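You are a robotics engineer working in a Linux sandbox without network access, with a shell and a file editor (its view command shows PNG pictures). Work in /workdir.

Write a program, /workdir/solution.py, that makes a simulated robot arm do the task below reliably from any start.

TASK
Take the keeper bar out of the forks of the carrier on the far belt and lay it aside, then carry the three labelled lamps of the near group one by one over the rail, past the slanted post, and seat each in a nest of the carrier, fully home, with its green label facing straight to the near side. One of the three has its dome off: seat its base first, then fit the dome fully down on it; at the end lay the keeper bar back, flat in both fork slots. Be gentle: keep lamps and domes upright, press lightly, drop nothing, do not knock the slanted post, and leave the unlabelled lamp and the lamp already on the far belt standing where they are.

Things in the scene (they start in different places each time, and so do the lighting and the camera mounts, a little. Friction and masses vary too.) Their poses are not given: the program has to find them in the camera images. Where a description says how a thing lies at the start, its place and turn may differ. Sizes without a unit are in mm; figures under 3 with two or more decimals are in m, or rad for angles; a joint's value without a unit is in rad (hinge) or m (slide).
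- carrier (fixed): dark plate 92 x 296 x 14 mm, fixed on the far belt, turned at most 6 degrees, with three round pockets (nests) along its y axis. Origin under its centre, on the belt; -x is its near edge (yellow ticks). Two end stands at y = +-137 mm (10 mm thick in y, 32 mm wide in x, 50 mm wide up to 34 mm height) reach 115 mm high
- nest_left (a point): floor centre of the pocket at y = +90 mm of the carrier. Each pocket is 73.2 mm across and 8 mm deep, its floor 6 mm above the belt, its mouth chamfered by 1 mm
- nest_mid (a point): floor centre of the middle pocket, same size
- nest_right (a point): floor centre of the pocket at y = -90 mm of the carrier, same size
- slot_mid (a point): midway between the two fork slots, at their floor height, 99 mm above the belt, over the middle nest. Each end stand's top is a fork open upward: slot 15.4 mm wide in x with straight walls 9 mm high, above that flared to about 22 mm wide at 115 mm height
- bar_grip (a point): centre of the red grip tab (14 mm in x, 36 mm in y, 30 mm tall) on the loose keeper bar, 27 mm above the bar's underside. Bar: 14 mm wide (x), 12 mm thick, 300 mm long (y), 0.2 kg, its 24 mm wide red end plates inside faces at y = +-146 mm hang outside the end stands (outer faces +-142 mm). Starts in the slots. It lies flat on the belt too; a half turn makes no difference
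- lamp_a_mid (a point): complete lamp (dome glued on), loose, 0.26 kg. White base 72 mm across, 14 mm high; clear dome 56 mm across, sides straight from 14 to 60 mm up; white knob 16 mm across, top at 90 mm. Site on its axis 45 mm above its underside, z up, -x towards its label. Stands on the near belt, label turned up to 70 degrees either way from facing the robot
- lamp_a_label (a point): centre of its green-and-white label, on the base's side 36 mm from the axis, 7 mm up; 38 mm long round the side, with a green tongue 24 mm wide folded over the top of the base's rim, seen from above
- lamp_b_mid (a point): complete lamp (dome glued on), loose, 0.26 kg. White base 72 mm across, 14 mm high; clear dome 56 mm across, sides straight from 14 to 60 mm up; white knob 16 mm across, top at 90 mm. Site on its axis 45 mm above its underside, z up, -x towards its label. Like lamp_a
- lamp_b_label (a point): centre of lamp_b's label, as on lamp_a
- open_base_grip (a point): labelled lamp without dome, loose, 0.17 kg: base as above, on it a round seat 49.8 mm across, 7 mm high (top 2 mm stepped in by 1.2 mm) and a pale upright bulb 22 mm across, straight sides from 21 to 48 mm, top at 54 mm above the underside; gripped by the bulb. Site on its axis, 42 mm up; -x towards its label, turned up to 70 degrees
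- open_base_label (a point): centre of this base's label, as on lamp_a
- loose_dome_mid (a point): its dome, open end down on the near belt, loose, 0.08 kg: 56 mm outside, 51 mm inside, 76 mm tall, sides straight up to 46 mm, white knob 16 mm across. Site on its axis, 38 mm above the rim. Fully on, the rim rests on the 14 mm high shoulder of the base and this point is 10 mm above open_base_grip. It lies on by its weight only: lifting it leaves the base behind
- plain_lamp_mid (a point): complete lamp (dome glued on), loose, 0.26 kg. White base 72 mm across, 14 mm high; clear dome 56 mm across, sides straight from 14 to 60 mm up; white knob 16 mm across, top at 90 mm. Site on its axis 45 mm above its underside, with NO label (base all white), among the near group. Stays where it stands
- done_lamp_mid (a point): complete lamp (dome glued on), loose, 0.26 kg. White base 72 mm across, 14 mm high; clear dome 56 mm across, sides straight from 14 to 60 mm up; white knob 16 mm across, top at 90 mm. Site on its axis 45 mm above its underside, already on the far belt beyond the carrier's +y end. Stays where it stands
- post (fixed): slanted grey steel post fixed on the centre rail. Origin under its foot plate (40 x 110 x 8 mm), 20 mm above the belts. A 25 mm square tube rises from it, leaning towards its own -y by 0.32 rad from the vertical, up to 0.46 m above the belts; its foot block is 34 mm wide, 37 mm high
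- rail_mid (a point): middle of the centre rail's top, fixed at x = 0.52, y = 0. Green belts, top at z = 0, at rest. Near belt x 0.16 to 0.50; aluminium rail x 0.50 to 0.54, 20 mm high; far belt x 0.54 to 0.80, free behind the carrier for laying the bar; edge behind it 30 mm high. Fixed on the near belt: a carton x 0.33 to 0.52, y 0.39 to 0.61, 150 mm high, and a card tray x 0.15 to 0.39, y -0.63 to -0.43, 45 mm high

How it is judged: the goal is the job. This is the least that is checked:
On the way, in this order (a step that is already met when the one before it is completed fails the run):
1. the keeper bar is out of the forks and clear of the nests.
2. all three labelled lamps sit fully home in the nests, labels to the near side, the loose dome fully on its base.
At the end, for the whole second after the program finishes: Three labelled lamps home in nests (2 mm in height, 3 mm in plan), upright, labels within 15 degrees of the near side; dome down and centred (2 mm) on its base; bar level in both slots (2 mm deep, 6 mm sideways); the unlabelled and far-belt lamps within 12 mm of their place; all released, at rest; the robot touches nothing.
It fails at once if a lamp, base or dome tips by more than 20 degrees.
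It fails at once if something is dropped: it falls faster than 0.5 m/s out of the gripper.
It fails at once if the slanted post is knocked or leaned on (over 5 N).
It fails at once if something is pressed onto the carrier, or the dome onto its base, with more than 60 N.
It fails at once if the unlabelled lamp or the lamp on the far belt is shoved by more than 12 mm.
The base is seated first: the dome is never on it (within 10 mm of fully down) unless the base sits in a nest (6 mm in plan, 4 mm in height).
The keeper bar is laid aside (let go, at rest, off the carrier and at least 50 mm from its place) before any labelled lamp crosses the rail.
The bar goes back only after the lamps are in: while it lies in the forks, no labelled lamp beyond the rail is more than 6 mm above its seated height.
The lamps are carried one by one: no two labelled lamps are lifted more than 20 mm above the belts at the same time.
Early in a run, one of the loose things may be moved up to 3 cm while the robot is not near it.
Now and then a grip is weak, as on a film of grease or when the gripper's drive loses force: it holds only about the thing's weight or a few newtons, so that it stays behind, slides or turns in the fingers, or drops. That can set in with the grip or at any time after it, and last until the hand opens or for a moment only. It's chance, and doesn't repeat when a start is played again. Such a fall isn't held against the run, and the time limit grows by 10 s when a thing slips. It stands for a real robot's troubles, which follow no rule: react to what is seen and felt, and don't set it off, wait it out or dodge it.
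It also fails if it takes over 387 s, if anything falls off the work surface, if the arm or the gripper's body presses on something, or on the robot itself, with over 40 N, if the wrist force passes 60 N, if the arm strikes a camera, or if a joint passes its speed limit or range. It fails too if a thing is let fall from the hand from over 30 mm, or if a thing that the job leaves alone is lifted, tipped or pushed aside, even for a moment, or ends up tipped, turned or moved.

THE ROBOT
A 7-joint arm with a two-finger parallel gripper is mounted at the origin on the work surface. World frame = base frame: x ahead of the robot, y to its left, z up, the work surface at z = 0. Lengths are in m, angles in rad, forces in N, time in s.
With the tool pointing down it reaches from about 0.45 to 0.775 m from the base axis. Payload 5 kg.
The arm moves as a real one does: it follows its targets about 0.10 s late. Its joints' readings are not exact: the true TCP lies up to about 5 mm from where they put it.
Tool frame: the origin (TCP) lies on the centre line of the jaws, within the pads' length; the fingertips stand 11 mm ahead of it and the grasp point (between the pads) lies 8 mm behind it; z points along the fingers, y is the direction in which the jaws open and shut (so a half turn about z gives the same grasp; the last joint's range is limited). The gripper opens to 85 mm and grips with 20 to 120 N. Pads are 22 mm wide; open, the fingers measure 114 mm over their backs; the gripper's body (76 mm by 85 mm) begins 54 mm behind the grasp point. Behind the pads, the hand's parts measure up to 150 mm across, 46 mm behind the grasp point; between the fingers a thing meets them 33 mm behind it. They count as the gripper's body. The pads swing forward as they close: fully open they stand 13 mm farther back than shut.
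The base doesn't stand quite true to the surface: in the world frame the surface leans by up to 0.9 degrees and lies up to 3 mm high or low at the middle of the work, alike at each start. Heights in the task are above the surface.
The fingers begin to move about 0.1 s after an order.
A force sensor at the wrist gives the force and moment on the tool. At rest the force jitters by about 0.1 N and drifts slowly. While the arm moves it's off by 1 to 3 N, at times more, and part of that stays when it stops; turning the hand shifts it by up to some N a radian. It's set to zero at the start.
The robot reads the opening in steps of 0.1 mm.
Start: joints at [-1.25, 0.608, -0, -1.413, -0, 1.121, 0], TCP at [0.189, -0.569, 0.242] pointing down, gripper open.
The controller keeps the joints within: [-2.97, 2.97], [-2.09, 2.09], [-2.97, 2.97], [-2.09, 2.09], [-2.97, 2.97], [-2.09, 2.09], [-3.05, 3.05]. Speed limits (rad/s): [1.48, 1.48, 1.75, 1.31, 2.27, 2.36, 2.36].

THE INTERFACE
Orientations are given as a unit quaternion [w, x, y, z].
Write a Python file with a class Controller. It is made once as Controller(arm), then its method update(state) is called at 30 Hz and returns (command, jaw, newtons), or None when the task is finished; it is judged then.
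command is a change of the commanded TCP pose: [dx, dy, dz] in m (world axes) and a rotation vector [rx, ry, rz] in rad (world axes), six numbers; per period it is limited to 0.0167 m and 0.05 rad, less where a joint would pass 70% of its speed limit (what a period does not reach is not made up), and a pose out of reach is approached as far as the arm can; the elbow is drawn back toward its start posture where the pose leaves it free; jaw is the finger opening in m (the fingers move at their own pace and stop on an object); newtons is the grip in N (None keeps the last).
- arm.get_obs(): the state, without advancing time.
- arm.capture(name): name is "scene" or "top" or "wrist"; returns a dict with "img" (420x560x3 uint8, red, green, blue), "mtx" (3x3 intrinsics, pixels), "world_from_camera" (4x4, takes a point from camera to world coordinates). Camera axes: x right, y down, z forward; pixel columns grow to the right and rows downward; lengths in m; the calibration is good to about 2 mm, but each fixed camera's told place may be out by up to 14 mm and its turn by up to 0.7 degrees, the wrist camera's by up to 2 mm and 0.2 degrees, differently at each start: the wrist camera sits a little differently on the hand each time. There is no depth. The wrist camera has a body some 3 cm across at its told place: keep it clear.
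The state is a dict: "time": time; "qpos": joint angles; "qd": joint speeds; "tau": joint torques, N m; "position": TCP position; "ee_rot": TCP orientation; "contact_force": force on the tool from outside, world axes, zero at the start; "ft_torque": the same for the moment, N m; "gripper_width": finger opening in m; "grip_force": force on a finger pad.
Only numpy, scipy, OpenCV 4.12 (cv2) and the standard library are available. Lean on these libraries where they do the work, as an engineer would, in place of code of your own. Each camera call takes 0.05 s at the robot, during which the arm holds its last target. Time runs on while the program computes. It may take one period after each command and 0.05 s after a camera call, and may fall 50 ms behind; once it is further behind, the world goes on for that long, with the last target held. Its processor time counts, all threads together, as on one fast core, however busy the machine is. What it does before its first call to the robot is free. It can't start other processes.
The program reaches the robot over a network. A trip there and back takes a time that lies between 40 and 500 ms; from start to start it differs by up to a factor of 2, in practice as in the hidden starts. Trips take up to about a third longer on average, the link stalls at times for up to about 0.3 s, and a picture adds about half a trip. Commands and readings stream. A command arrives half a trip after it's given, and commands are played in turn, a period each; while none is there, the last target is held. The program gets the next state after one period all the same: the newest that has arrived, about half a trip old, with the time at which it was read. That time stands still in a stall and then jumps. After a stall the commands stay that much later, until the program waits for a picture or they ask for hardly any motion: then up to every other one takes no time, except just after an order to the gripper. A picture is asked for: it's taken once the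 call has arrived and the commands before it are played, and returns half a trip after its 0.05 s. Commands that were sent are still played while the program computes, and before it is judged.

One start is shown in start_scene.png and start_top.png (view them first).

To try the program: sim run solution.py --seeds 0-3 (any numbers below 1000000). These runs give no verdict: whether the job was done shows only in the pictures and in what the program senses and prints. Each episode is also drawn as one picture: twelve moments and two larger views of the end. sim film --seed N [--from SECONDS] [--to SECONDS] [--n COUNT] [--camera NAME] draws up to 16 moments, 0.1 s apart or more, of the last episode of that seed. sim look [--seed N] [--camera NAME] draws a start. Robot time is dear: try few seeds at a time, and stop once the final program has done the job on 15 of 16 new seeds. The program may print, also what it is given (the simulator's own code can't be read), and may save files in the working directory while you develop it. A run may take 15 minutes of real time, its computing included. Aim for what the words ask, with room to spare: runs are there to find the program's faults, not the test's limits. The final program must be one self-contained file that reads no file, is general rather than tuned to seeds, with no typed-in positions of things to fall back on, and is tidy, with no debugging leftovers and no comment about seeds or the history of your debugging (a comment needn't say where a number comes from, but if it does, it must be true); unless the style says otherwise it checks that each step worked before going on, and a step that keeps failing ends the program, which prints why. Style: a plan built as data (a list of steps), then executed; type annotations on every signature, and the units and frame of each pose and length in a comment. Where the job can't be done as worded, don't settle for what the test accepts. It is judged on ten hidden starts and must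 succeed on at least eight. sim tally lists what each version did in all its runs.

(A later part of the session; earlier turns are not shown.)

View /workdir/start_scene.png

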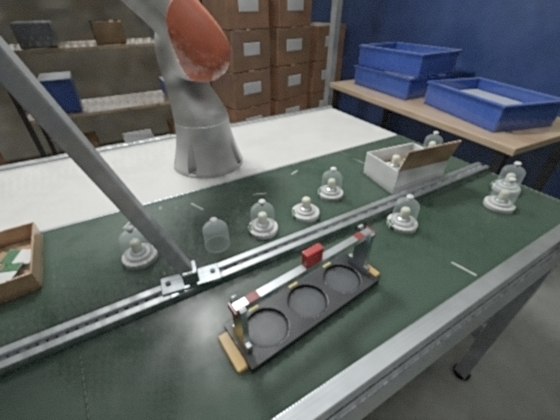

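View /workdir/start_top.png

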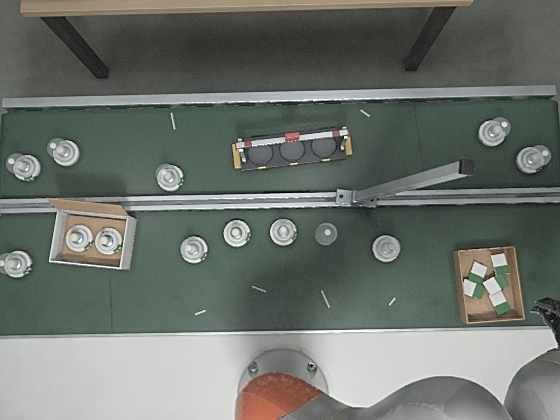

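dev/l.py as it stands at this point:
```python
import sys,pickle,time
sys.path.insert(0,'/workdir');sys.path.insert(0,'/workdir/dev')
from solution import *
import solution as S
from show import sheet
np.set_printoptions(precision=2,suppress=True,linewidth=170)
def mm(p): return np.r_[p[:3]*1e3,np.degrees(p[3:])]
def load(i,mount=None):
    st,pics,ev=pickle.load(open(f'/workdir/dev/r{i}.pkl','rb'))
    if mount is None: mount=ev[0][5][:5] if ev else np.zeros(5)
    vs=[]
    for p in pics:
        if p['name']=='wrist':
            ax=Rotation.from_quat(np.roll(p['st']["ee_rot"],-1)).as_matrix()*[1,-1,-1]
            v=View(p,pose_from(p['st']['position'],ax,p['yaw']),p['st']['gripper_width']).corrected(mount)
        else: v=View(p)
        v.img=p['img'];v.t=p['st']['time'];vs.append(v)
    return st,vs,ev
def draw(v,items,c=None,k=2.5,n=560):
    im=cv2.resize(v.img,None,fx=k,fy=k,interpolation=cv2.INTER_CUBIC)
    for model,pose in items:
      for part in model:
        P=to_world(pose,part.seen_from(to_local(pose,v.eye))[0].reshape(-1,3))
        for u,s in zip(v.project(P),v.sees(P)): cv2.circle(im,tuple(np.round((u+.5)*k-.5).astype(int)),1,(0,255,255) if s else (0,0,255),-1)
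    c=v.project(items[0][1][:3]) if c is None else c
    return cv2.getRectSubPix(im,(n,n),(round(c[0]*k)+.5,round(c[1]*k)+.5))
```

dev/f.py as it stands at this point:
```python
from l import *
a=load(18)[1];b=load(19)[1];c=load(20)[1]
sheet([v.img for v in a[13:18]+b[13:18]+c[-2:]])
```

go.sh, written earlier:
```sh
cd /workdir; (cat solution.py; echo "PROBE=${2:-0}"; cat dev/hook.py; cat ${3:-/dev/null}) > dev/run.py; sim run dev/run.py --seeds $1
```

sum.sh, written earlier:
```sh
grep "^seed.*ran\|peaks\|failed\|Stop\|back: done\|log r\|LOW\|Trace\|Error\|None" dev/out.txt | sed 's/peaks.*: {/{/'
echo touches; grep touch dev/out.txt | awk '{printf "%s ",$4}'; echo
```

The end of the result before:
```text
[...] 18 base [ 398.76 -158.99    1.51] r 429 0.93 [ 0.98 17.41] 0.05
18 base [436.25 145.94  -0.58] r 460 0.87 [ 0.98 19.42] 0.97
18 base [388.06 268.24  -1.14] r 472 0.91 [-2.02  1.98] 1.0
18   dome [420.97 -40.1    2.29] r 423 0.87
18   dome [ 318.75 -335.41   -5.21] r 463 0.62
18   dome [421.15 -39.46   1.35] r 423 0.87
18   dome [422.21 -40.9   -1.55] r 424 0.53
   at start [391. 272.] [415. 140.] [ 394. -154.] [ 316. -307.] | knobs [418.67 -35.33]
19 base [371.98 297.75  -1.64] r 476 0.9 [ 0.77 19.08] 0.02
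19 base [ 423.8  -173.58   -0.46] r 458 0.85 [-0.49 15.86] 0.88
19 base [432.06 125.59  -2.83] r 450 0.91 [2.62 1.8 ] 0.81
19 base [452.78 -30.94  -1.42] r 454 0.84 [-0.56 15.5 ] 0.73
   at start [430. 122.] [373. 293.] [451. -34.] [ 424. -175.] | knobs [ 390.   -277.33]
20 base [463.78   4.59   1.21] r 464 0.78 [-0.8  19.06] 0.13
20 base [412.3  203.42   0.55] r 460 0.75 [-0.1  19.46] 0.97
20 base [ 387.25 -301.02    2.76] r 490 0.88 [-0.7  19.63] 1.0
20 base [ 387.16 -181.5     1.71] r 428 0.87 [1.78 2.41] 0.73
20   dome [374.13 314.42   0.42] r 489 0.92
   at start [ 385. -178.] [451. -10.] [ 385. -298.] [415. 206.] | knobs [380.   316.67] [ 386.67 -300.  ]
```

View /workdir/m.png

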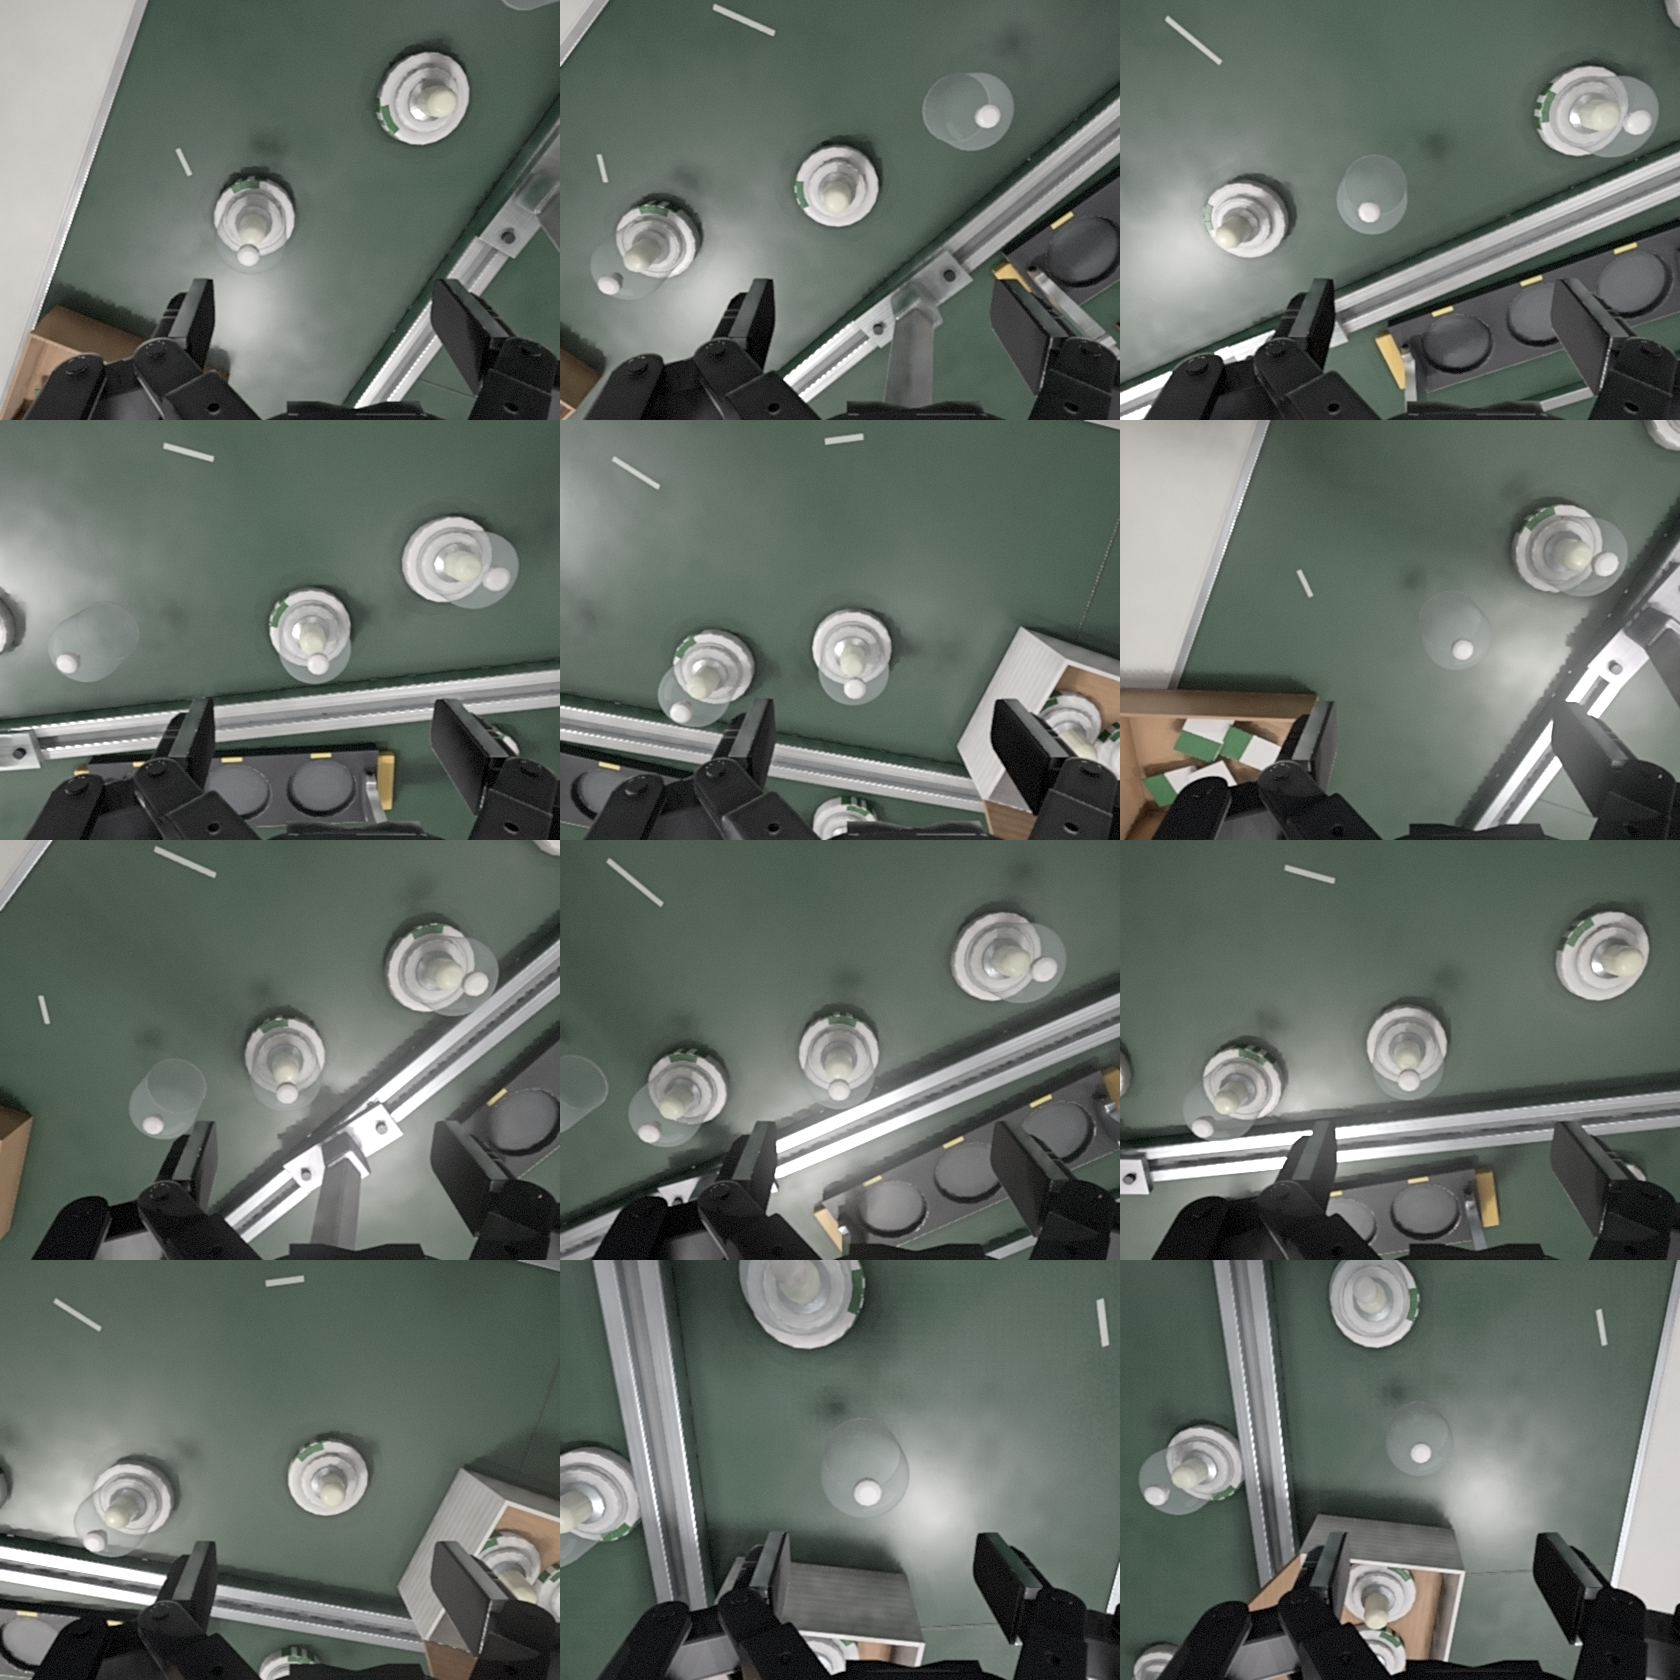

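```bash
cd /workdir; sim look --seed 15 --camera top; sim look --seed 15 --camera scene; cat > dev/f.py <<'E'
from l import *
import glob,os
L=sorted(glob.glob('pics/look_*'),key=os.path.getmtime)[-2:]
ims=[cv2.imread(f)[:,:,::-1] for f in L];ims.append(cv2.resize(cv2.imread('pics/film_30_15.png')[675:,600:,::-1],(560,420)))
for r,i in ((22,48),(24,48),(22,54)):
    st,vs,ev=load(r);e=[e for e in ev if e[0]=='hold' and e[1]==i][0];v=vs[i]
    f=fit_model([v],TICKS,e[4],[.0015,.0015,0,0,0,0],(6,4,2));print(mm(f.pose-e[4]),f.support,[(x[1],(x[4][1]*1e3).round(1)) for x in ev if x[0]=='loc' and x[3][0]>.55])
    ims.append(draw(v,[(TICKS,e[4]),(BASE_RIM,compose(v.hand,e[3]))],(300,215),1.7)[:420])
sheet(ims)
E
python3 dev/f.py
```

View /workdir/m.png

```text
picture: /workdir/pics/look_8.png
picture: /workdir/pics/look_9.png
[-0.07 -0.01  0.    0.    0.    0.  ] 0.6333333333333333 [(7, np.float64(-39.6)), (12, np.float64(-40.5)), (24, np.float64(-39.9)), (31, np.float64(-40.0)), (38, np.float64(-36.2)), (56, np.float64(-40.0)), (58, np.float64(-40.3)), (63, np.float64(-39.9))]
[ 0.92 -0.07  0.    0.    0.    0.  ] 0.55 [(7, np.float64(6.9)), (12, np.float64(6.1)), (24, np.float64(6.5)), (31, np.float64(6.4)), (38, np.float64(10.2)), (56, np.float64(6.5)), (58, np.float64(6.3)), (63, np.float64(6.6))]
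[-0.15 -0.01  0.    0.    0.    0.  ] 0.6166666666666667 [(7, np.float64(-39.6)), (12, np.float64(-40.5)), (24, np.float64(-39.9)), (31, np.float64(-40.0)), (38, np.float64(-36.2)), (56, np.float64(-40.0)), (58, np.float64(-40.3)), (63, np.float64(-39.9))]
```

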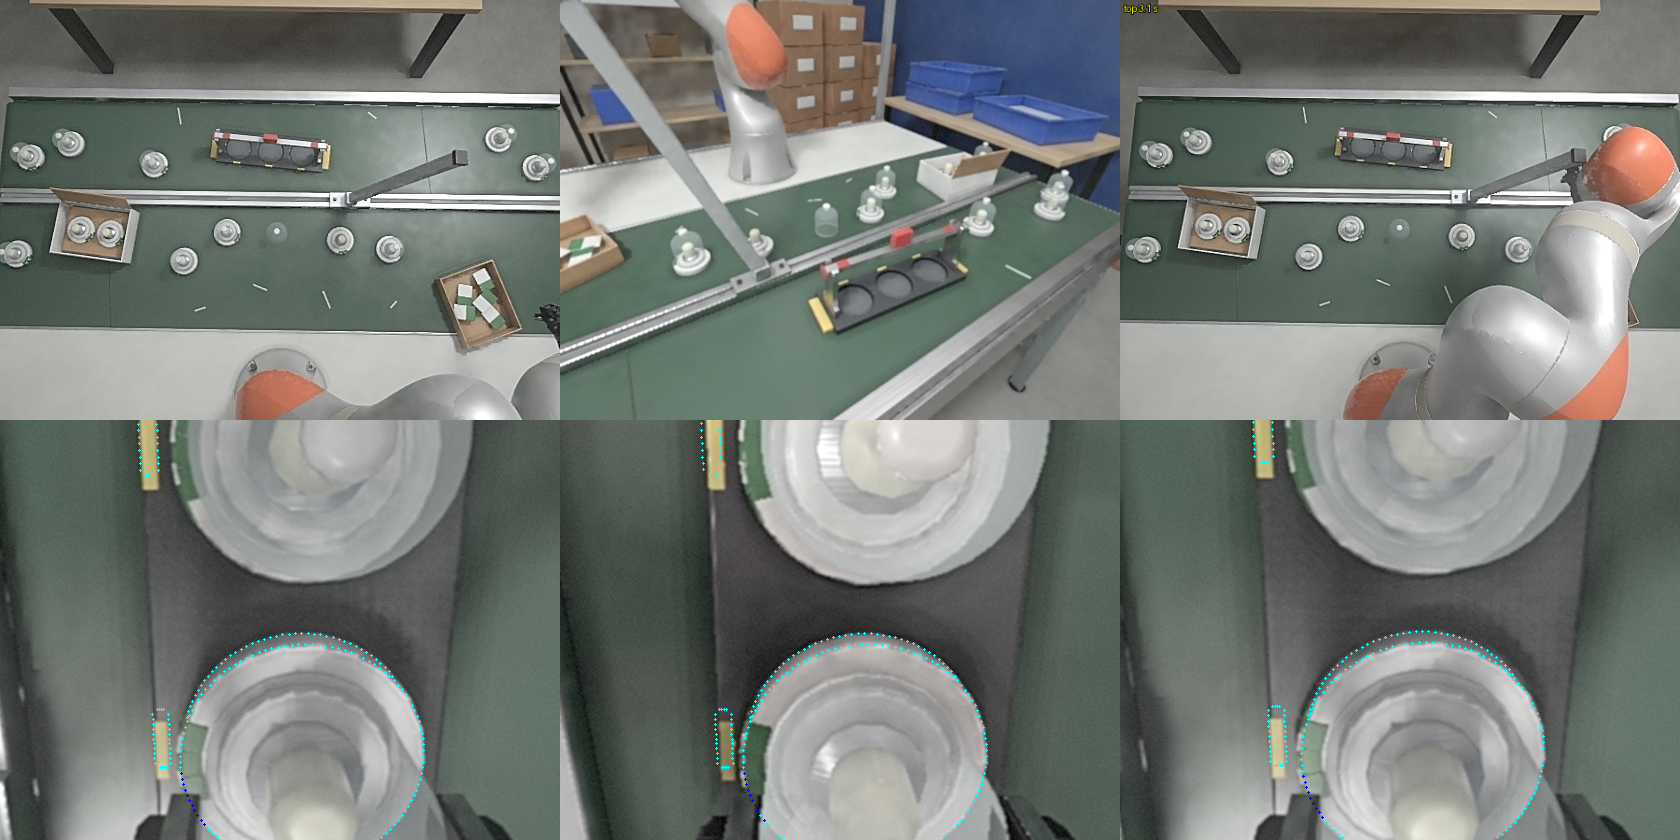

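```bash
cd /workdir; cat > dev/f.py <<'E'
from l import *
for r in (22,24,21,10):
    st,vs,ev=load(r);C=fit_model(vs[1:6],TICKS,ev[0][4],[.01,.01,.005,.03,.01,0]).pose;o=[]
    for i,v in enumerate(vs):
        if v.hand is None or v.hand[0]<.53: continue
        f=fit_model([v],TICKS,C,[.005,.005,0,0,0,0],(14,8,4,2));q=min(st,key=lambda s:abs(s['time']-v.t))['qpos']
        if i<13 or 33<i<39: o.append(f"{i}: y{v.hand[3]:.1f} z{v.hand[2]:.2f} q3 {q[2]:.2f} {mm(f.pose-C)[:2].round(1)}")
    print(r,ev[0][5]*1e3,mm(C));print('; '.join(o))
top=load(22)[1][0]
for r in (22,24,21):
    t=load(r)[1][0];t.tones=cv2.imread('pics/look_8.png')[:,:,::-1].astype('f4')@TONE_MIX.T;print(spot_post(t).ravel(),t.eye)
sheet([np.dstack([np.clip(128+8*x.tones[...,RED],0,255).astype('u1')]*3) for x in (t,top,load(2)[1][0])])
E
python3 dev/f.py
```

View /workdir/m.png

```text
22 [ 0.85 -0.1   0.22  2.73  0.03] [634.42 -37.53   4.58  -1.36  -0.08   0.  ]
1: y-1.6 z0.23 q3 0.07 [-0.1  1.5]; 2: y-1.6 z0.18 q3 0.05 [-0.1  0.8]; 3: y-0.0 z0.18 q3 0.26 [-1.8  0.3]; 4: y1.6 z0.23 q3 0.34 [ 0.1 -0.7]; 5: y1.5 z0.18 q3 0.23 [ 0.2 -0.9]; 6: y1.5 z0.19 q3 0.19 [ 0.2 -1.8]; 7: y1.5 z0.19 q3 0.12 [ 0.4 -2.1]; 8: y1.5 z0.16 q3 0.02 [ 0.2 -2.3]; 9: y1.5 z0.16 q3 0.01 [ 2.4 -2. ]; 10: y1.5 z0.03 q3 0.00 [0. 0.]; 11: y1.5 z0.14 q3 -0.00 [ 2.5 -1.9]; 12: y1.5 z0.14 q3 -0.00 [ 2.3 -2. ]; 35: y-1.6 z0.12 q3 0.00 [0.6 1.2]; 36: y-1.6 z0.07 q3 0.00 [0.6 0.7]; 37: y-1.6 z0.14 q3 -0.00 [0.6 1.4]; 38: y-1.6 z0.14 q3 0.00 [-0.1  1.3]
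24 [ 0.82  0.18 -0.57  2.59  0.02] [638.56   8.56   4.44  -4.55   0.51   0.  ]
1: y-1.7 z0.23 q3 0.07 [-0.   2.2]; 2: y-1.6 z0.18 q3 0.05 [-0.1  1. ]; 3: y-0.1 z0.18 q3 0.26 [-1.3  0.2]; 4: y1.5 z0.23 q3 0.34 [ 0.7 -0.9]; 5: y1.5 z0.18 q3 0.23 [ 0.9 -0.7]; 6: y1.5 z0.18 q3 0.19 [ 0.8 -1.5]; 7: y1.5 z0.19 q3 0.12 [ 1.2 -1.7]; 8: y1.5 z0.16 q3 0.02 [ 0.9 -2. ]; 9: y1.5 z0.16 q3 0.01 [ 3.3 -1.5]; 10: y1.5 z0.03 q3 0.00 [0. 0.]; 11: y1.5 z0.14 q3 0.00 [ 3.4 -1.7]; 12: y1.5 z0.14 q3 0.00 [ 3.1 -1.7]; 35: y-1.6 z0.12 q3 -0.08 [0.7 1.4]; 36: y-1.6 z0.07 q3 -0.05 [0.7 1. ]; 37: y-1.6 z0.14 q3 0.00 [0.7 1.6]; 38: y-1.6 z0.14 q3 0.00 [-0.2  1.7]
21 [ 0.35  0.03 -0.18  1.22 -0.24] [617.07  39.94   0.72  -2.28  -0.4    0.  ]
1: y-1.6 z0.23 q3 0.08 [-0.1  0.5]; 2: y-1.6 z0.18 q3 0.05 [-0.2  0.1]; 3: y-0.0 z0.18 q3 0.27 [ 0.7 -1.6]; 4: y1.5 z0.23 q3 0.35 [ 2.9 -0.1]; 5: y1.5 z0.17 q3 0.24 [ 2.8 -0.5]; 6: y1.5 z0.18 q3 0.19 [ 2.9 -0.7]; 7: y1.5 z0.19 q3 0.12 [ 3.  -0.7]; 8: y1.5 z0.16 q3 0.02 [ 2.9 -0.9]; 9: y1.5 z0.16 q3 0.01 [ 3.7 -1. ]; 10: y1.5 z0.03 q3 0.00 [0. 0.]; 11: y1.5 z0.14 q3 -0.00 [ 3.7 -1.3]; 12: y1.5 z0.14 q3 -0.00 [ 3.7 -1.4]; 35: y-1.6 z0.12 q3 -0.12 [ 0.1 -0.4]; 36: y-1.6 z0.07 q3 -0.07 [ 0.  -0.5]; 37: y-1.6 z0.14 q3 -0.00 [ 0.  -0.3]; 38: y-1.6 z0.14 q3 -0.00 [-0.2 -0.1]
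10 [ 0.7   0.37 -1.28  2.19 -0.55] [644.08  -9.52   3.22  -0.99   0.01   0.  ]
1: y-1.6 z0.23 q3 0.07 [-0.   0.9]; 2: y-1.6 z0.18 q3 0.05 [-0.   0.2]; 3: y-0.0 z0.18 q3 0.26 [-0.4 -0.2]; 4: y1.6 z0.23 q3 0.34 [ 1.1 -0.3]; 5: y1.6 z0.18 q3 0.23 [ 1.2 -0.5]; 6: y1.6 z0.18 q3 0.18 [ 1.2 -0.9]; 7: y1.6 z0.18 q3 0.12 [ 1.3 -1.1]; 8: y1.6 z0.17 q3 0.02 [ 1.3 -1.1]; 9: y1.6 z0.17 q3 0.01 [ 2.7 -1.4]; 10: y1.6 z0.03 q3 0.00 [0. 0.]; 11: y1.6 z0.13 q3 -0.00 [ 2.8 -1.7]; 12: y1.6 z0.13 q3 -0.00 [ 2.4 -1.8]; 35: y-1.6 z0.12 q3 -0.12 [0.6 0.1]; 36: y-1.6 z0.07 q3 -0.08 [ 0.4 -0.1]; 37: y-1.6 z0.14 q3 -0.00 [0.5 0.2]; 38: y-1.6 z0.14 q3 -0.00 [0.1 0.5]
[0.52 0.3  0.02 0.48 0.16 0.46] [ 0.3  -0.01  1.32]
[ 0.52  0.03  0.02  0.46 -0.1   0.46] [ 0.32 -0.    1.31]
[ 0.52  0.01  0.02  0.45 -0.12  0.46] [0.33 0.02 1.32]
```

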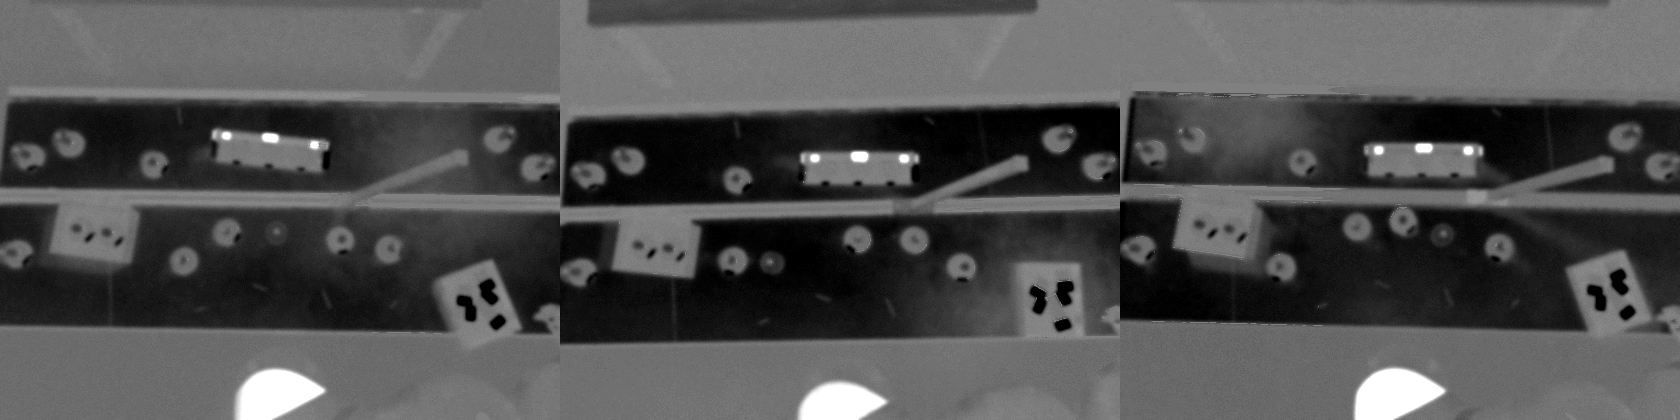

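```bash
cd /workdir && wc -l solution.py && sed -n 1,520p solution.py
```

```bash
cd /workdir && sed -n 520,900p solution.py
```

```bash
cd /workdir && sed -n 900,1300p solution.py; cat dev/l.py dev/go.sh dev/hook.py dev/sum.sh dev/sv.py dev/ed.py
```

```text
1251 solution.py
"""Take the keeper bar off the carrier, seat three labelled lamps, fit the dome, put the bar back.

Units are m, rad, N and s; picture coordinates are (column, row) in pixels.
A pose is [x, y, z, yaw, lean_x, lean_y]: a turn about z, then a lean given as a rotation vector.
Poses and points are in the world (base) frame unless a comment names one of these:
  hand frame   origin at the TCP, z up (against the fingers), x to the wrist camera, jaws along y
  own frame    of a thing: origin at the centre of its underside, z up, -x to its label or near edge
"""
from __future__ import annotations

import contextlib
import copy
import itertools
from dataclasses import dataclass
from typing import Any, Callable, Generator, Optional, Sequence

import cv2
import numpy as np
from scipy import ndimage
from scipy.optimize import least_squares, minimize
from scipy.spatial.transform import Rotation

cv2.setNumThreads(1)

Array = np.ndarray
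Motion = Generator[Array, None, Any]  # yields one command a period, may return a result

UP = np.array([0.0, 0.0, 1.0])

# Sizes of the things, m, each in its own frame.
BASE_RADIUS, BASE_HEIGHT, SEAT_HEIGHT = 0.036, 0.014, 0.007
DOME_RADIUS, KNOB_RADIUS, KNOB_Z = 0.028, 0.008, 0.0734  # KNOB_Z: the knob's widest, above the rim
PLATE_TOP, NEST_FLOOR, NEST_RADIUS = 0.014, 0.006, 0.0366
NEST_Y = {"left": 0.09, "mid": 0.0, "right": -0.09}
STAND_Y, STAND_TOP, SLOT_FLOOR = 0.137, 0.115, 0.099
BAR_THICKNESS, TAB_LENGTH, TAB_TOP = 0.012, 0.036, 0.042
BAND_Y = 0.1145  # centres of the bar's red bands
POST_LEAN = 0.32  # rad from the vertical

# The fixed furniture, m, world frame.
RAIL_X, RAIL_TOP, POST_TOP, BACK_EDGE_X = 0.52, 0.02, 0.46, 0.80
CARTON = np.array([[0.33, 0.39, 0.0], [0.52, 0.61, 0.15]])  # opposite corners
NEAR_BELT = np.array([[0.16, -0.43], [0.50, 0.39]])  # corners in plan, between tray and carton
FAR_BELT = np.array([[0.54, -0.43], [0.80, 0.43]])  # corners in plan


class StepFailed(Exception):
    """A step did not do what it should; the message says why."""


# ---------------------------------------------------------------- geometry

def wrap(angle: float) -> float:
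    """The same angle within +-pi, rad."""
    return (angle + np.pi) % (2 * np.pi) - np.pi


def make_pose(point: Sequence[float], yaw: float = 0.0) -> Array:
    """The upright pose at a point (m) with a yaw (rad)."""
    return np.array([point[0], point[1], point[2], yaw, 0.0, 0.0])


def at_height(pose: Array, z: float) -> Array:
    """A pose moved straight up or down to world height z (m)."""
    return np.r_[pose[:2], z, pose[3:]]


def upright(pose: Array) -> Array:
    """A pose without its lean."""
    return make_pose(pose, pose[3])


def facing_out(hand: Array) -> Array:
    """The same hand pose with its yaw within pi of its bearing from the base, as joint 7 needs."""
    bearing = np.arctan2(hand[1], hand[0])
    return np.r_[hand[:3], bearing + wrap(hand[3] - bearing), hand[4:]]


def rotation(pose: Array) -> Array:
    """The 3x3 matrix from a pose's axes to the world's."""
    lean = cv2.Rodrigues(np.array([pose[4], pose[5], 0.0]))[0]
    return lean @ cv2.Rodrigues(np.array([0.0, 0.0, pose[3]]))[0]


def to_world(pose: Array, points: Any) -> Array:
    """Points (m) from a pose's frame to the world frame."""
    return pose[:3] + np.asarray(points) @ rotation(pose).T


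def to_local(pose: Array, points: Array) -> Array:
    """Points (m) from the world frame to a pose's frame."""
    return (points - pose[:3]) @ rotation(pose)


def shifted(pose: Array, offset: Any) -> Array:
    """A pose moved by an offset (m) along its own axes."""
    return np.r_[to_world(pose, offset), pose[3:]]


def pose_from(point: Array, axes: Array, near_yaw: float) -> Array:
    """The pose at a point (m) with a rotation matrix, its yaw within pi of near_yaw (rad)."""
    sine = np.cross(UP, axes[:, 2])
    lean = sine / np.sinc(np.arcsin(min(np.linalg.norm(sine), 1.0)) / np.pi)
    level = cv2.Rodrigues(-lean)[0] @ axes
    return np.r_[point, near_yaw + wrap(np.arctan2(level[1, 0], level[0, 0]) - near_yaw), lean[:2]]


def compose(frame: Array, pose: Array) -> Array:
    """The world pose of a pose that is given in a frame."""
    return pose_from(to_world(frame, pose[:3]), rotation(frame) @ rotation(pose), frame[3] + pose[3])


def inverse(pose: Array) -> Array:
    """The world's pose in a pose's frame."""
    return pose_from(to_local(pose, np.zeros(3)), rotation(pose).T, -pose[3])


def plan_distance(a: Array, b: Array) -> float:
    """Distance in plan between two poses or points, m."""
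    return float(np.linalg.norm(a[:2] - b[:2]))


def lean_of(pose: Array) -> float:
    """Angle between a pose's z axis and the vertical, rad."""
    return float(np.linalg.norm(pose[4:]))


def heading(angles: Any) -> Array:
    """Level unit vectors at the given angles (rad) from x."""
    return np.stack([np.cos(angles), np.sin(angles), np.zeros_like(angles)], axis=-1)


# ---------------------------------------------------------------- pictures

WHITE, YELLOW, RED, DARK = range(4)  # tones: mixes of red, green and blue
TONE_MIX = np.array([[0.5, 0, 0.5], [0.5, 0.5, -1], [0.5, -1, 0.5], [-0.5, 0, -0.5]], np.float32)
LABEL_GREEN = 5.0  # the least greenness, in picture levels, that counts as a label

# A calibration is the wrist camera's shift in x and y (m) and its turn (rotation vector, rad), both in
# the hand frame. This is how large each number may be:
CALIBRATION_SPREAD = np.array([0.002, 0.002, 0.002, 0.003, 0.003])
UNCALIBRATED = np.zeros(5)


class View:
    """A picture with the pose of the camera that took it."""

    def __init__(self, shot: dict, hand: Optional[Array] = None, opening: float = 0.0) -> None:
        """For the wrist camera, give the hand's pose and the jaws' opening (m)."""
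        self.tones = shot["img"].astype(np.float32) @ TONE_MIX.T
        self.mtx = np.array(shot["mtx"])
        self.axes = np.array(shot["world_from_camera"])[:3, :3]
        self.eye = np.array(shot["world_from_camera"])[:3, 3]  # m, world
        self.hand, self.opening = hand, opening

    def corrected(self, calibration: Array) -> View:
        """This wrist view with its camera where a calibration puts it."""
        view, hand_axes = copy.copy(self), rotation(self.hand)
        view.eye = self.eye + hand_axes[:, :2] @ calibration[:2]
        view.axes = cv2.Rodrigues(hand_axes @ calibration[2:])[0] @ self.axes
        return view

    def in_hand_frame(self) -> View:
        """This wrist view with the hand frame in place of the world frame."""
        view = copy.copy(self)
        view.eye, view.axes = to_local(self.hand, self.eye), rotation(self.hand).T @ self.axes
        view.hand = np.zeros(6)
        return view

    def project(self, points: Array) -> Array:
        """Pixels of world points (m)."""
        rays = (points - self.eye) @ (self.axes @ self.mtx.T)
        return rays[..., :2] / np.maximum(rays[..., 2:], 1e-3)

    def read(self, pixels: Array) -> Array:
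        """The tones at a list or grid of pixels."""
        grid = pixels.reshape(-1, pixels.shape[-2], 2).astype(np.float32)
        tones = cv2.remap(self.tones, grid, None, cv2.INTER_LINEAR, borderMode=cv2.BORDER_REPLICATE)
        return tones.reshape(*pixels.shape[:-1], -1)

    def sample(self, points: Array) -> Array:
        """The tones seen at a list or grid of world points (m)."""
        return self.read(self.project(points))

    def sees(self, points: Array) -> Array:
        """Which world points (m) are in the picture and not behind the gripper."""
        pixels = self.project(points)
        seen = np.all((pixels > 3) & (pixels < np.array(self.tones.shape[1::-1]) - 4), axis=-1)
        if self.hand is None:
            return seen
        eye = to_local(self.hand, self.eye)
        rays = to_local(self.hand, points) - eye
        tips = -0.012 + 0.013 * (self.opening / 0.085) ** 3  # m, hand frame: they swing back to open
        for face in (0.012, 0.0, -0.012):  # planes through the fingers, m, hand frame
            cross = eye + rays * (face - eye[0]) / np.minimum(rays[..., :1], -1e-6)
            up, out = cross[..., 2] - tips, np.abs(cross[..., 1]) - self.opening / 2
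            finger = (up > 0) & (out > -0.001) & ((out < 0.014 + 0.6 * up) | (up > 0.026))
            seen &= ~finger & (cross[..., 2] < 0.058)
        return seen

    def plan_view(self, area: Array, z: float, cell: float) -> tuple[Array, Array]:
        """A grid of world points over an area (corners in plan) at height z, and its tones; m."""
        xs, ys = (np.arange(low, high, cell) for low, high in area.T)
        grid = np.stack(np.broadcast_arrays(xs[:, None], ys[None, :], z), axis=-1)
        return grid, self.sample(grid)


# ---------------------------------------------------------------- outlines and their fit

@dataclass(frozen=True)
class Outline:
    """A level contour across which a tone falls outwards. Lengths in m, own frame."""
    tone: int
    points: Array  # Nx3, with z = 0
    normals: Array  # Nx3, outwards
    z_away: float  # its height where it faces away from the camera; NaN if unseen there
    z_facing: tuple[float, float]  # where it faces the camera, the light decides between two heights

    def seen_from(self, eye: Array) -> tuple[Array, Array]:
        """Pairs of possible edge points and anticlockwise tangents, for a camera at eye; own frame."""
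        facing = np.sum((eye - self.points) * self.normals, axis=1, keepdims=True) > 0
        z = np.where(facing, self.z_facing, self.z_away)
        keep = np.isfinite(z[:, 0])
        pairs = self.points[:, None] + z[..., None] * UP
        return pairs[keep], np.cross(UP, self.normals)[keep]


@dataclass(frozen=True)
class Cap:
    """The silhouette of a pale half ellipsoid on the thing's axis. Lengths in m, own frame."""
    z: float  # of its flat side
    radius: float
    height: float
    tone: int = WHITE

    def seen_from(self, eye: Array) -> tuple[Array, Array]:
        """Pairs of possible edge points and anticlockwise tangents, for a camera at eye; own frame."""
        size = np.array([self.radius, self.radius, self.height])
        sight = (eye - self.z * UP) / size
        axes, inset = Rotation.align_vectors([sight], [UP])[0], 1 / np.linalg.norm(sight)
        ring = heading(np.arange(0, 2 * np.pi, 0.0014 / self.radius))
        points = self.z * UP + size * axes.apply(inset * UP + np.sqrt(1 - inset ** 2) * ring)
        keep = points[:, 2] > self.z
        return np.stack([points, points], axis=1)[keep], size * axes.apply(np.cross(UP, ring))[keep]


Model = Sequence[Outline | Cap]


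def circle(tone: int, radius: float, z_away: float, z_facing: tuple[float, float]) -> Outline:
    """A round outline about the z axis; m, own frame."""
    normals = heading(np.linspace(0, 2 * np.pi, 120, endpoint=False))
    return Outline(tone, radius * normals, normals, z_away, z_facing)


def rectangle(tone: int, centre: Sequence[float], size: Sequence[float], top: float,
              bottom: float) -> Outline:
    """The outline of an upright box or a flat patch, without its corners; m, own frame."""
    points, normals, spacing = [], [], 0.0015
    for axis, sign in itertools.product((0, 1), (-1, 1)):
        normal, along = sign * np.eye(3)[axis], np.eye(3)[1 - axis]
        half = size[1 - axis] / 2 - spacing
        for s in np.linspace(-half, half, max(4, int(2 * half / spacing))):
            points.append(np.r_[centre, 0.0] + normal * size[axis] / 2 + s * along)
            normals.append(normal)
    return Outline(tone, np.array(points), np.array(normals), top, (top, bottom))


@dataclass(frozen=True)
class Edges:
    """Model points matched to the edges of one picture."""
    view: View
    points: Array  # m, own frame
    pixels: Array  # where the edges were found
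    normals: Array  # unit vectors across the edges, in the picture
    sought: int  # how many points were looked for

    def misfit(self, pose: Array, calibration: Array) -> Array:
        """Pixels between the edges and the model at a pose, with a calibration applied to the view."""
        view = self.view.corrected(calibration) if calibration.any() else self.view
        pixels = view.project(to_world(pose, self.points))
        return np.sum((pixels - self.pixels) * self.normals, axis=1)


def find_edges(view: View, model: Model, pose: Array, reach: float) -> Edges:
    """Look up to reach pixels either side of a model at a pose for the edges it should make."""
    parts = [part.seen_from(to_local(pose, view.eye)) for part in model]
    tones = np.concatenate([np.full(len(p), part.tone) for part, (p, _) in zip(model, parts)])
    pairs, tangents = (np.concatenate(column) for column in zip(*parts))
    seen = view.sees(to_world(pose, pairs[:, 0]))
    if not seen.any():
        return Edges(view, np.zeros((0, 3)), np.zeros((0, 2)), np.zeros((0, 2)), 0)
    points = pairs[seen].reshape(-1, 3)
    tangents, tones = tangents[seen].repeat(2, axis=0), tones[seen].repeat(2)
    pixels = view.project(to_world(pose, points))
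    along = view.project(to_world(pose, points + 1e-4 * tangents)) - pixels
    normals = along[:, ::-1] * [-1, 1] / np.linalg.norm(along, axis=1, keepdims=True)
    step, rows = 0.25, np.arange(len(points))  # step in pixels
    offsets = np.arange(-reach - 2, reach + 2 + step, step)
    profiles = view.read(pixels[:, None] + offsets[:, None] * normals[:, None])[rows, :, tones]
    fall = -ndimage.gaussian_filter1d(profiles, 0.7 / step, axis=1, order=1, mode="nearest") / step
    peaks = (fall == ndimage.maximum_filter1d(fall, 5, axis=1)) & (np.abs(offsets) <= reach)
    merits = np.where(peaks & (fall > 3.0), fall / (1 + (offsets / reach) ** 2), 0.0)
    pixels = pixels + offsets[merits.argmax(axis=1), None] * normals
    merit = merits.max(axis=1)
    better = rows[::2] + merit.reshape(-1, 2).argmax(axis=1)
    found = better[merit[better] > 0]
    return Edges(view, points[found], pixels[found], normals[found], len(better))


@dataclass(frozen=True)
class Fit:
    """The result of fitting a model to pictures."""
    pose: Array  # world
    calibration: Array
    support: float  # share of the model's visible points that lie on an edge


def fit_model(views: Sequence[View], model: Model, guess: Array, spread: Sequence[float],
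              reaches: Sequence[float] = (8, 4, 2), calibrate: bool = False) -> Fit:
    """Refine a pose on wrist pictures, searching for edges within each of reaches (pixels) in turn.

    spread says how far each of the pose's six numbers may be out (m, rad; 0 holds it fixed).
    With calibrate, a calibration of the views is fitted as well.
    """
    start, scale = np.r_[guess, UNCALIBRATED], np.r_[spread, CALIBRATION_SPREAD * calibrate]
    basis = np.diag(scale)[:, scale > 0]

    def unpack(change: Array) -> list[Array]:
        return np.split(start + basis @ change, [6])

    def misfit(change: Array, matches: list[Edges]) -> Array:
        return np.concatenate([edges.misfit(*unpack(change)) for edges in matches])

    def cost(change: Array, matches: list[Edges], softness: float) -> Array:
        error = misfit(change, matches) / softness
        return np.r_[np.sign(error) * np.sqrt(np.log1p(error ** 2)), change]

    change = np.zeros(basis.shape[1])
    for reach in reaches:
        pose, calibration = unpack(change)
        matches = [find_edges(view.corrected(calibration), model, pose, reach) for view in views]
        change = least_squares(cost, change, args=(matches, reach / 4), ftol=1e-4, max_nfev=20).x
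    support = np.sum(np.abs(misfit(change, matches)) < 1.0) / max(sum(m.sought for m in matches), 30)
    return Fit(*unpack(change), float(support))


# ---------------------------------------------------------------- the things

@dataclass(frozen=True, eq=False)
class Kind:
    """How a kind of thing looks and is handled. Lengths in m, own frame."""
    name: str
    model: Model
    telltale: Model  # the part of the model that shows against any background
    mark_z: float  # height of the feature by which it is first spotted
    grip_z: float  # height of the TCP when it is gripped
    width: float  # between the pads
    opening: float  # of the jaws, to pass over it
    radius: float  # of its underside
    play: float  # rad that the jaws may be turned from its x axis and still pass the carrier's stands
    carry_z: tuple[float, ...]  # heights of its underside above the belts in transit, best first


BASE_RIM = [circle(WHITE, BASE_RADIUS - 0.0002, 0.013, (0.013, 0.0005))]
DOME_RIM = [circle(WHITE, DOME_RADIUS + 0.0003, np.nan, (0.001, 0.001)),
            circle(DARK, DOME_RADIUS - 0.0004, 0.001, (np.nan, np.nan))]
DOME_TOP = [Cap(0.046, DOME_RADIUS, 0.0174), Cap(KNOB_Z, KNOB_RADIUS - 0.0003, 0.002)]
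BAR_MARKS = [rectangle(RED, (0, 0), (0.0135, TAB_LENGTH - 0.001), TAB_TOP - 0.0015, BAR_THICKNESS),
             rectangle(RED, (0, -BAND_Y), (0.015, 0.020), BAR_THICKNESS, BAR_THICKNESS),
             rectangle(RED, (0, BAND_Y), (0.015, 0.020), BAR_THICKNESS, BAR_THICKNESS)]
TICKS = [rectangle(YELLOW, (-0.0435, y), (0.005, 0.020), PLATE_TOP, PLATE_TOP) for y in NEST_Y.values()]

LAMP = Kind("lamp", BASE_RIM, BASE_RIM, mark_z=BASE_HEIGHT, grip_z=0.052, width=0.056,
            opening=0.074, radius=BASE_RADIUS, play=0.5, carry_z=(0.070, 0.140))
BASE = Kind("open base", BASE_RIM, BASE_RIM, mark_z=BASE_HEIGHT, grip_z=0.039, width=0.022,
            opening=0.042, radius=BASE_RADIUS, play=1.2, carry_z=(0.055, 0.140))
DOME = Kind("dome", DOME_RIM + DOME_TOP, DOME_TOP, mark_z=KNOB_Z, grip_z=0.038,
            width=0.056, opening=0.074, radius=DOME_RADIUS, play=1.4, carry_z=(0.085, 0.140))
BAR = Kind("keeper bar", BAR_MARKS, BAR_MARKS, mark_z=0.030, grip_z=0.028, width=0.014,
           opening=0.030, radius=0.012, play=0.0, carry_z=(0.128,))


@dataclass(eq=False)
class Thing:
    """A loose thing and what is known of it."""
    kind: Kind
    pose: Array  # world; where it was last seen or let go
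    rest: Optional[Array] = None  # world; a pose on a belt where it can be put down to grip it anew


def peaks_of(score: Array, least: float, apart: int) -> list[tuple[int, int]]:
    """Cells of the local maxima above least, at least apart cells from each other, best first."""
    cells = np.argwhere((score > least) & (score == ndimage.maximum_filter(score, 2 * apart + 1)))
    return sorted(map(tuple, cells), key=lambda cell: -score[cell])


def spot_discs(view: View, area: Array, z: float, radius: float, least: float) -> list[Array]:
    """Centres of pale discs of a radius at height z in an area (all m, world), likeliest first."""
    cells, rim = 12, 4  # the template's radius and its dark border, in cells
    border = np.array([[-1], [1]]) * radius * (cells + rim) / cells
    grid, tones = view.plan_view(area + border, z, radius / cells)
    half = cells + rim
    template = np.hypot(*np.mgrid[-half:half + 1, -half:half + 1]) < cells
    white = np.ascontiguousarray(tones[..., WHITE])
    likeness = cv2.matchTemplate(white, template.astype(np.float32), cv2.TM_CCOEFF_NORMED)
    contrast = cv2.matchTemplate(white, template.astype(np.float32), cv2.TM_CCOEFF)
    likeness[contrast < 20 * template.size * template.var()] = 0
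    centres = [grid[i + half, j + half] for i, j in peaks_of(likeness, least, cells)]
    return [centre for centre in centres if view.sees(centre)]


def spot_round(view: View, kind: Kind, area: Array, z: float, least: float = 0.6) -> list[Fit]:
    """Bases or domes standing in an area (corners in plan) at about height z; m, world."""
    radius, found = KNOB_RADIUS if kind is DOME else BASE_RADIUS, []
    for centre in spot_discs(view, area, z + kind.mark_z, radius, least)[:6]:
        nearer = heading(np.arctan2(*(view.eye - centre)[1::-1]))  # pale glass draws a disc away
        fits = [fit_model([view], kind.model, make_pose(centre + shift * nearer - kind.mark_z * UP),
                          [0.01, 0.01, 0.005, 0, 0, 0]) for shift in radius * np.array([0, 0.2, 0.4])]
        found.append(max(fits, key=lambda fit: fit.support))
    return [fit for fit in found if fit.support > 0.5]


def spot_tab(view: View, area: Array, z: float) -> Array:
    """Centre of the largest red patch in an area (corners in plan) at height z; m, world."""
    grid, tones = view.plan_view(area, z, 0.002)
    redness = ndimage.gaussian_filter(np.clip(tones[..., RED], 0, 40) * view.sees(grid), 5)
    if redness.max() < 5:
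        raise StepFailed("the bar's red tab is not in sight")
    return grid[np.unravel_index(redness.argmax(), redness.shape)]


def spot_bar(view: View, area: Array, z: float) -> Array:
    """Rough pose of the bar lying in an area (corners in plan) at height z; m, world."""
    tab = spot_tab(view, area, z + BAR.mark_z)
    yaws = np.linspace(-np.pi / 2, np.pi / 2, 181)
    bands = np.array([-1, 1])[:, None, None] * BAND_Y * heading(yaws + np.pi / 2)
    bands += [tab[0], tab[1], z + BAR_THICKNESS]
    redness = np.sum(np.clip(view.sample(bands)[..., RED], 0, 40) * view.sees(bands), axis=0)
    return make_pose([tab[0], tab[1], z], yaws[ndimage.gaussian_filter1d(redness, 3).argmax()])


def spot_carrier(view: View, near: Array) -> Array:
    """Rough pose of the carrier, from its three yellow ticks, close to a world point (m)."""
    shifts = np.arange(-0.05, 0.05, 0.002)
    centres = np.array([[near[0] + dx, near[1] + dy, 0.0] for dx in shifts for dy in shifts])
    ticks = np.array([tick.points.mean(axis=0) + [0, 0, PLATE_TOP] for tick in TICKS])
    on = np.concatenate([ticks + [0, y, 0] for y in (-0.008, 0, 0.008)])
    off = np.concatenate([ticks + [x, y, 0] for x, y in ((0.007, 0), (0, 0.015), (0, -0.015))])
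    best = []
    for yaw in np.linspace(-0.14, 0.14, 15):
        inside, outside = (view.sample(centres[:, None] + to_world(make_pose([0, 0, 0], yaw), points))
                           [..., YELLOW].mean(axis=1) for points in (on, off))
        best.append((np.max(inside - outside), make_pose(centres[np.argmax(inside - outside)], yaw)))
    return max(best, key=lambda entry: entry[0])[1]


def spot_post(view: View) -> Array:
    """The two ends of the post's axis (m, world): a grey streak over the green belts."""
    def rise(yaw: float) -> Array:
        return (POST_TOP - RAIL_TOP) * (np.tan(POST_LEAN) * heading(yaw - np.pi / 2) + UP)

    def contrast(feet: Array, yaw: float) -> Array:
        axis, beyond = (np.linspace(*span)[:, None] * rise(yaw) for span in ((0.5, 1, 20), (1.03, 1.1, 8)))
        on = np.concatenate([axis + [x, 0, 0] for x in (-0.009, 0.009)])
        off = np.concatenate([axis + [x, 0, 0] for x in (-0.017, 0.017)] + [beyond])
        inside, outside = (np.clip(view.sample(feet[:, None] + points)[..., RED], -12, 0).mean(axis=1)
                           for points in (on, off))
        return inside - outside

    feet = np.array([[RAIL_X + dx, y, RAIL_TOP] for dx in np.arange(-0.03, 0.031, 0.005)
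                     for y in np.arange(-0.4, 0.4, 0.01)])
    yaws = np.linspace(-0.3, 0.3, 5)
    table = np.array([contrast(feet, yaw) for yaw in yaws])
    row, column = np.unravel_index(table.argmax(), table.shape)
    corners = np.r_[feet[column, :2], yaws[row]] + np.eye(4, 3) * [0.005, 0.01, 0.1]
    best = minimize(lambda p: -contrast(np.array([[p[0], p[1], RAIL_TOP]]), p[2])[0], corners[3],
                    method="Nelder-Mead", options={"initial_simplex": corners, "maxfev": 120})
    if best.fun > -3:
        raise StepFailed("the slanted post is not in sight")
    foot = np.array([RAIL_X, best.x[1], RAIL_TOP])
    return np.array([foot, foot + rise(best.x[2])])


def read_label(views: Sequence[View], pose: Array) -> tuple[float, float]:
    """The yaw (rad) that the green tongue gives a base at a pose, and how strongly green it is."""
    angles = np.radians(np.arange(0, 360, 2))
    rings = np.array([0.0315, 0.033, 0.0345])[:, None, None] * heading(angles) + [0, 0, BASE_HEIGHT]
    points = to_world(pose, rings)
    seen = np.array([view.sees(points) for view in views])
    green = np.array([-view.sample(points)[..., RED] for view in views])
    green = np.clip(green - np.median(green[seen]), -5, 20)
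    profile = np.sum(green * seen, axis=(0, 1)) / np.maximum(seen.sum(axis=(0, 1)), 1)
    profile = ndimage.uniform_filter1d(profile, 21, mode="wrap")  # the tongue spans 42 degrees
    return wrap(angles[profile.argmax()] - np.pi), float(profile.max())


def dome_evidence(views: Sequence[View], pose: Array) -> float:
    """The share of a dome's silhouette that shows over a base at a world pose."""
    seat = shifted(pose, BASE_HEIGHT * UP)
    return fit_model(views, DOME_TOP, seat, [0.0003, 0.0003, 0.0003, 0, 0, 0], (3, 2)).support


def refit(views: Sequence[View], model: Model, pose: Array, spread: Sequence[float]) -> Array:
    """A nearly known world pose refined on fresh views, or unchanged if they do not show it."""
    fit = fit_model(views, model, pose, spread, (6, 4, 2))
    return fit.pose if fit.support > 0.4 else pose


def fit_resting(views: Sequence[View], model: Model, guesses: Sequence[Array]) -> Fit:
    """Fit a round thing that stands upright near the first of guesses, or else leans near any."""
    level = fit_model(views, model, guesses[0], [0.005, 0.005, 0.01, 0, 0, 0])
    if level.support > 0.85:
        return level
    leaning = max((fit_model(views, model, guess, [0.005, 0.005, 0.01, 0, 0.2, 0.2]) for guess in guesses),
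                  key=lambda fit: fit.support)
    return leaning if lean_of(leaning.pose) > 0.06 and leaning.support > level.support + 0.1 else level


def perches(seat: Array) -> list[Array]:
```

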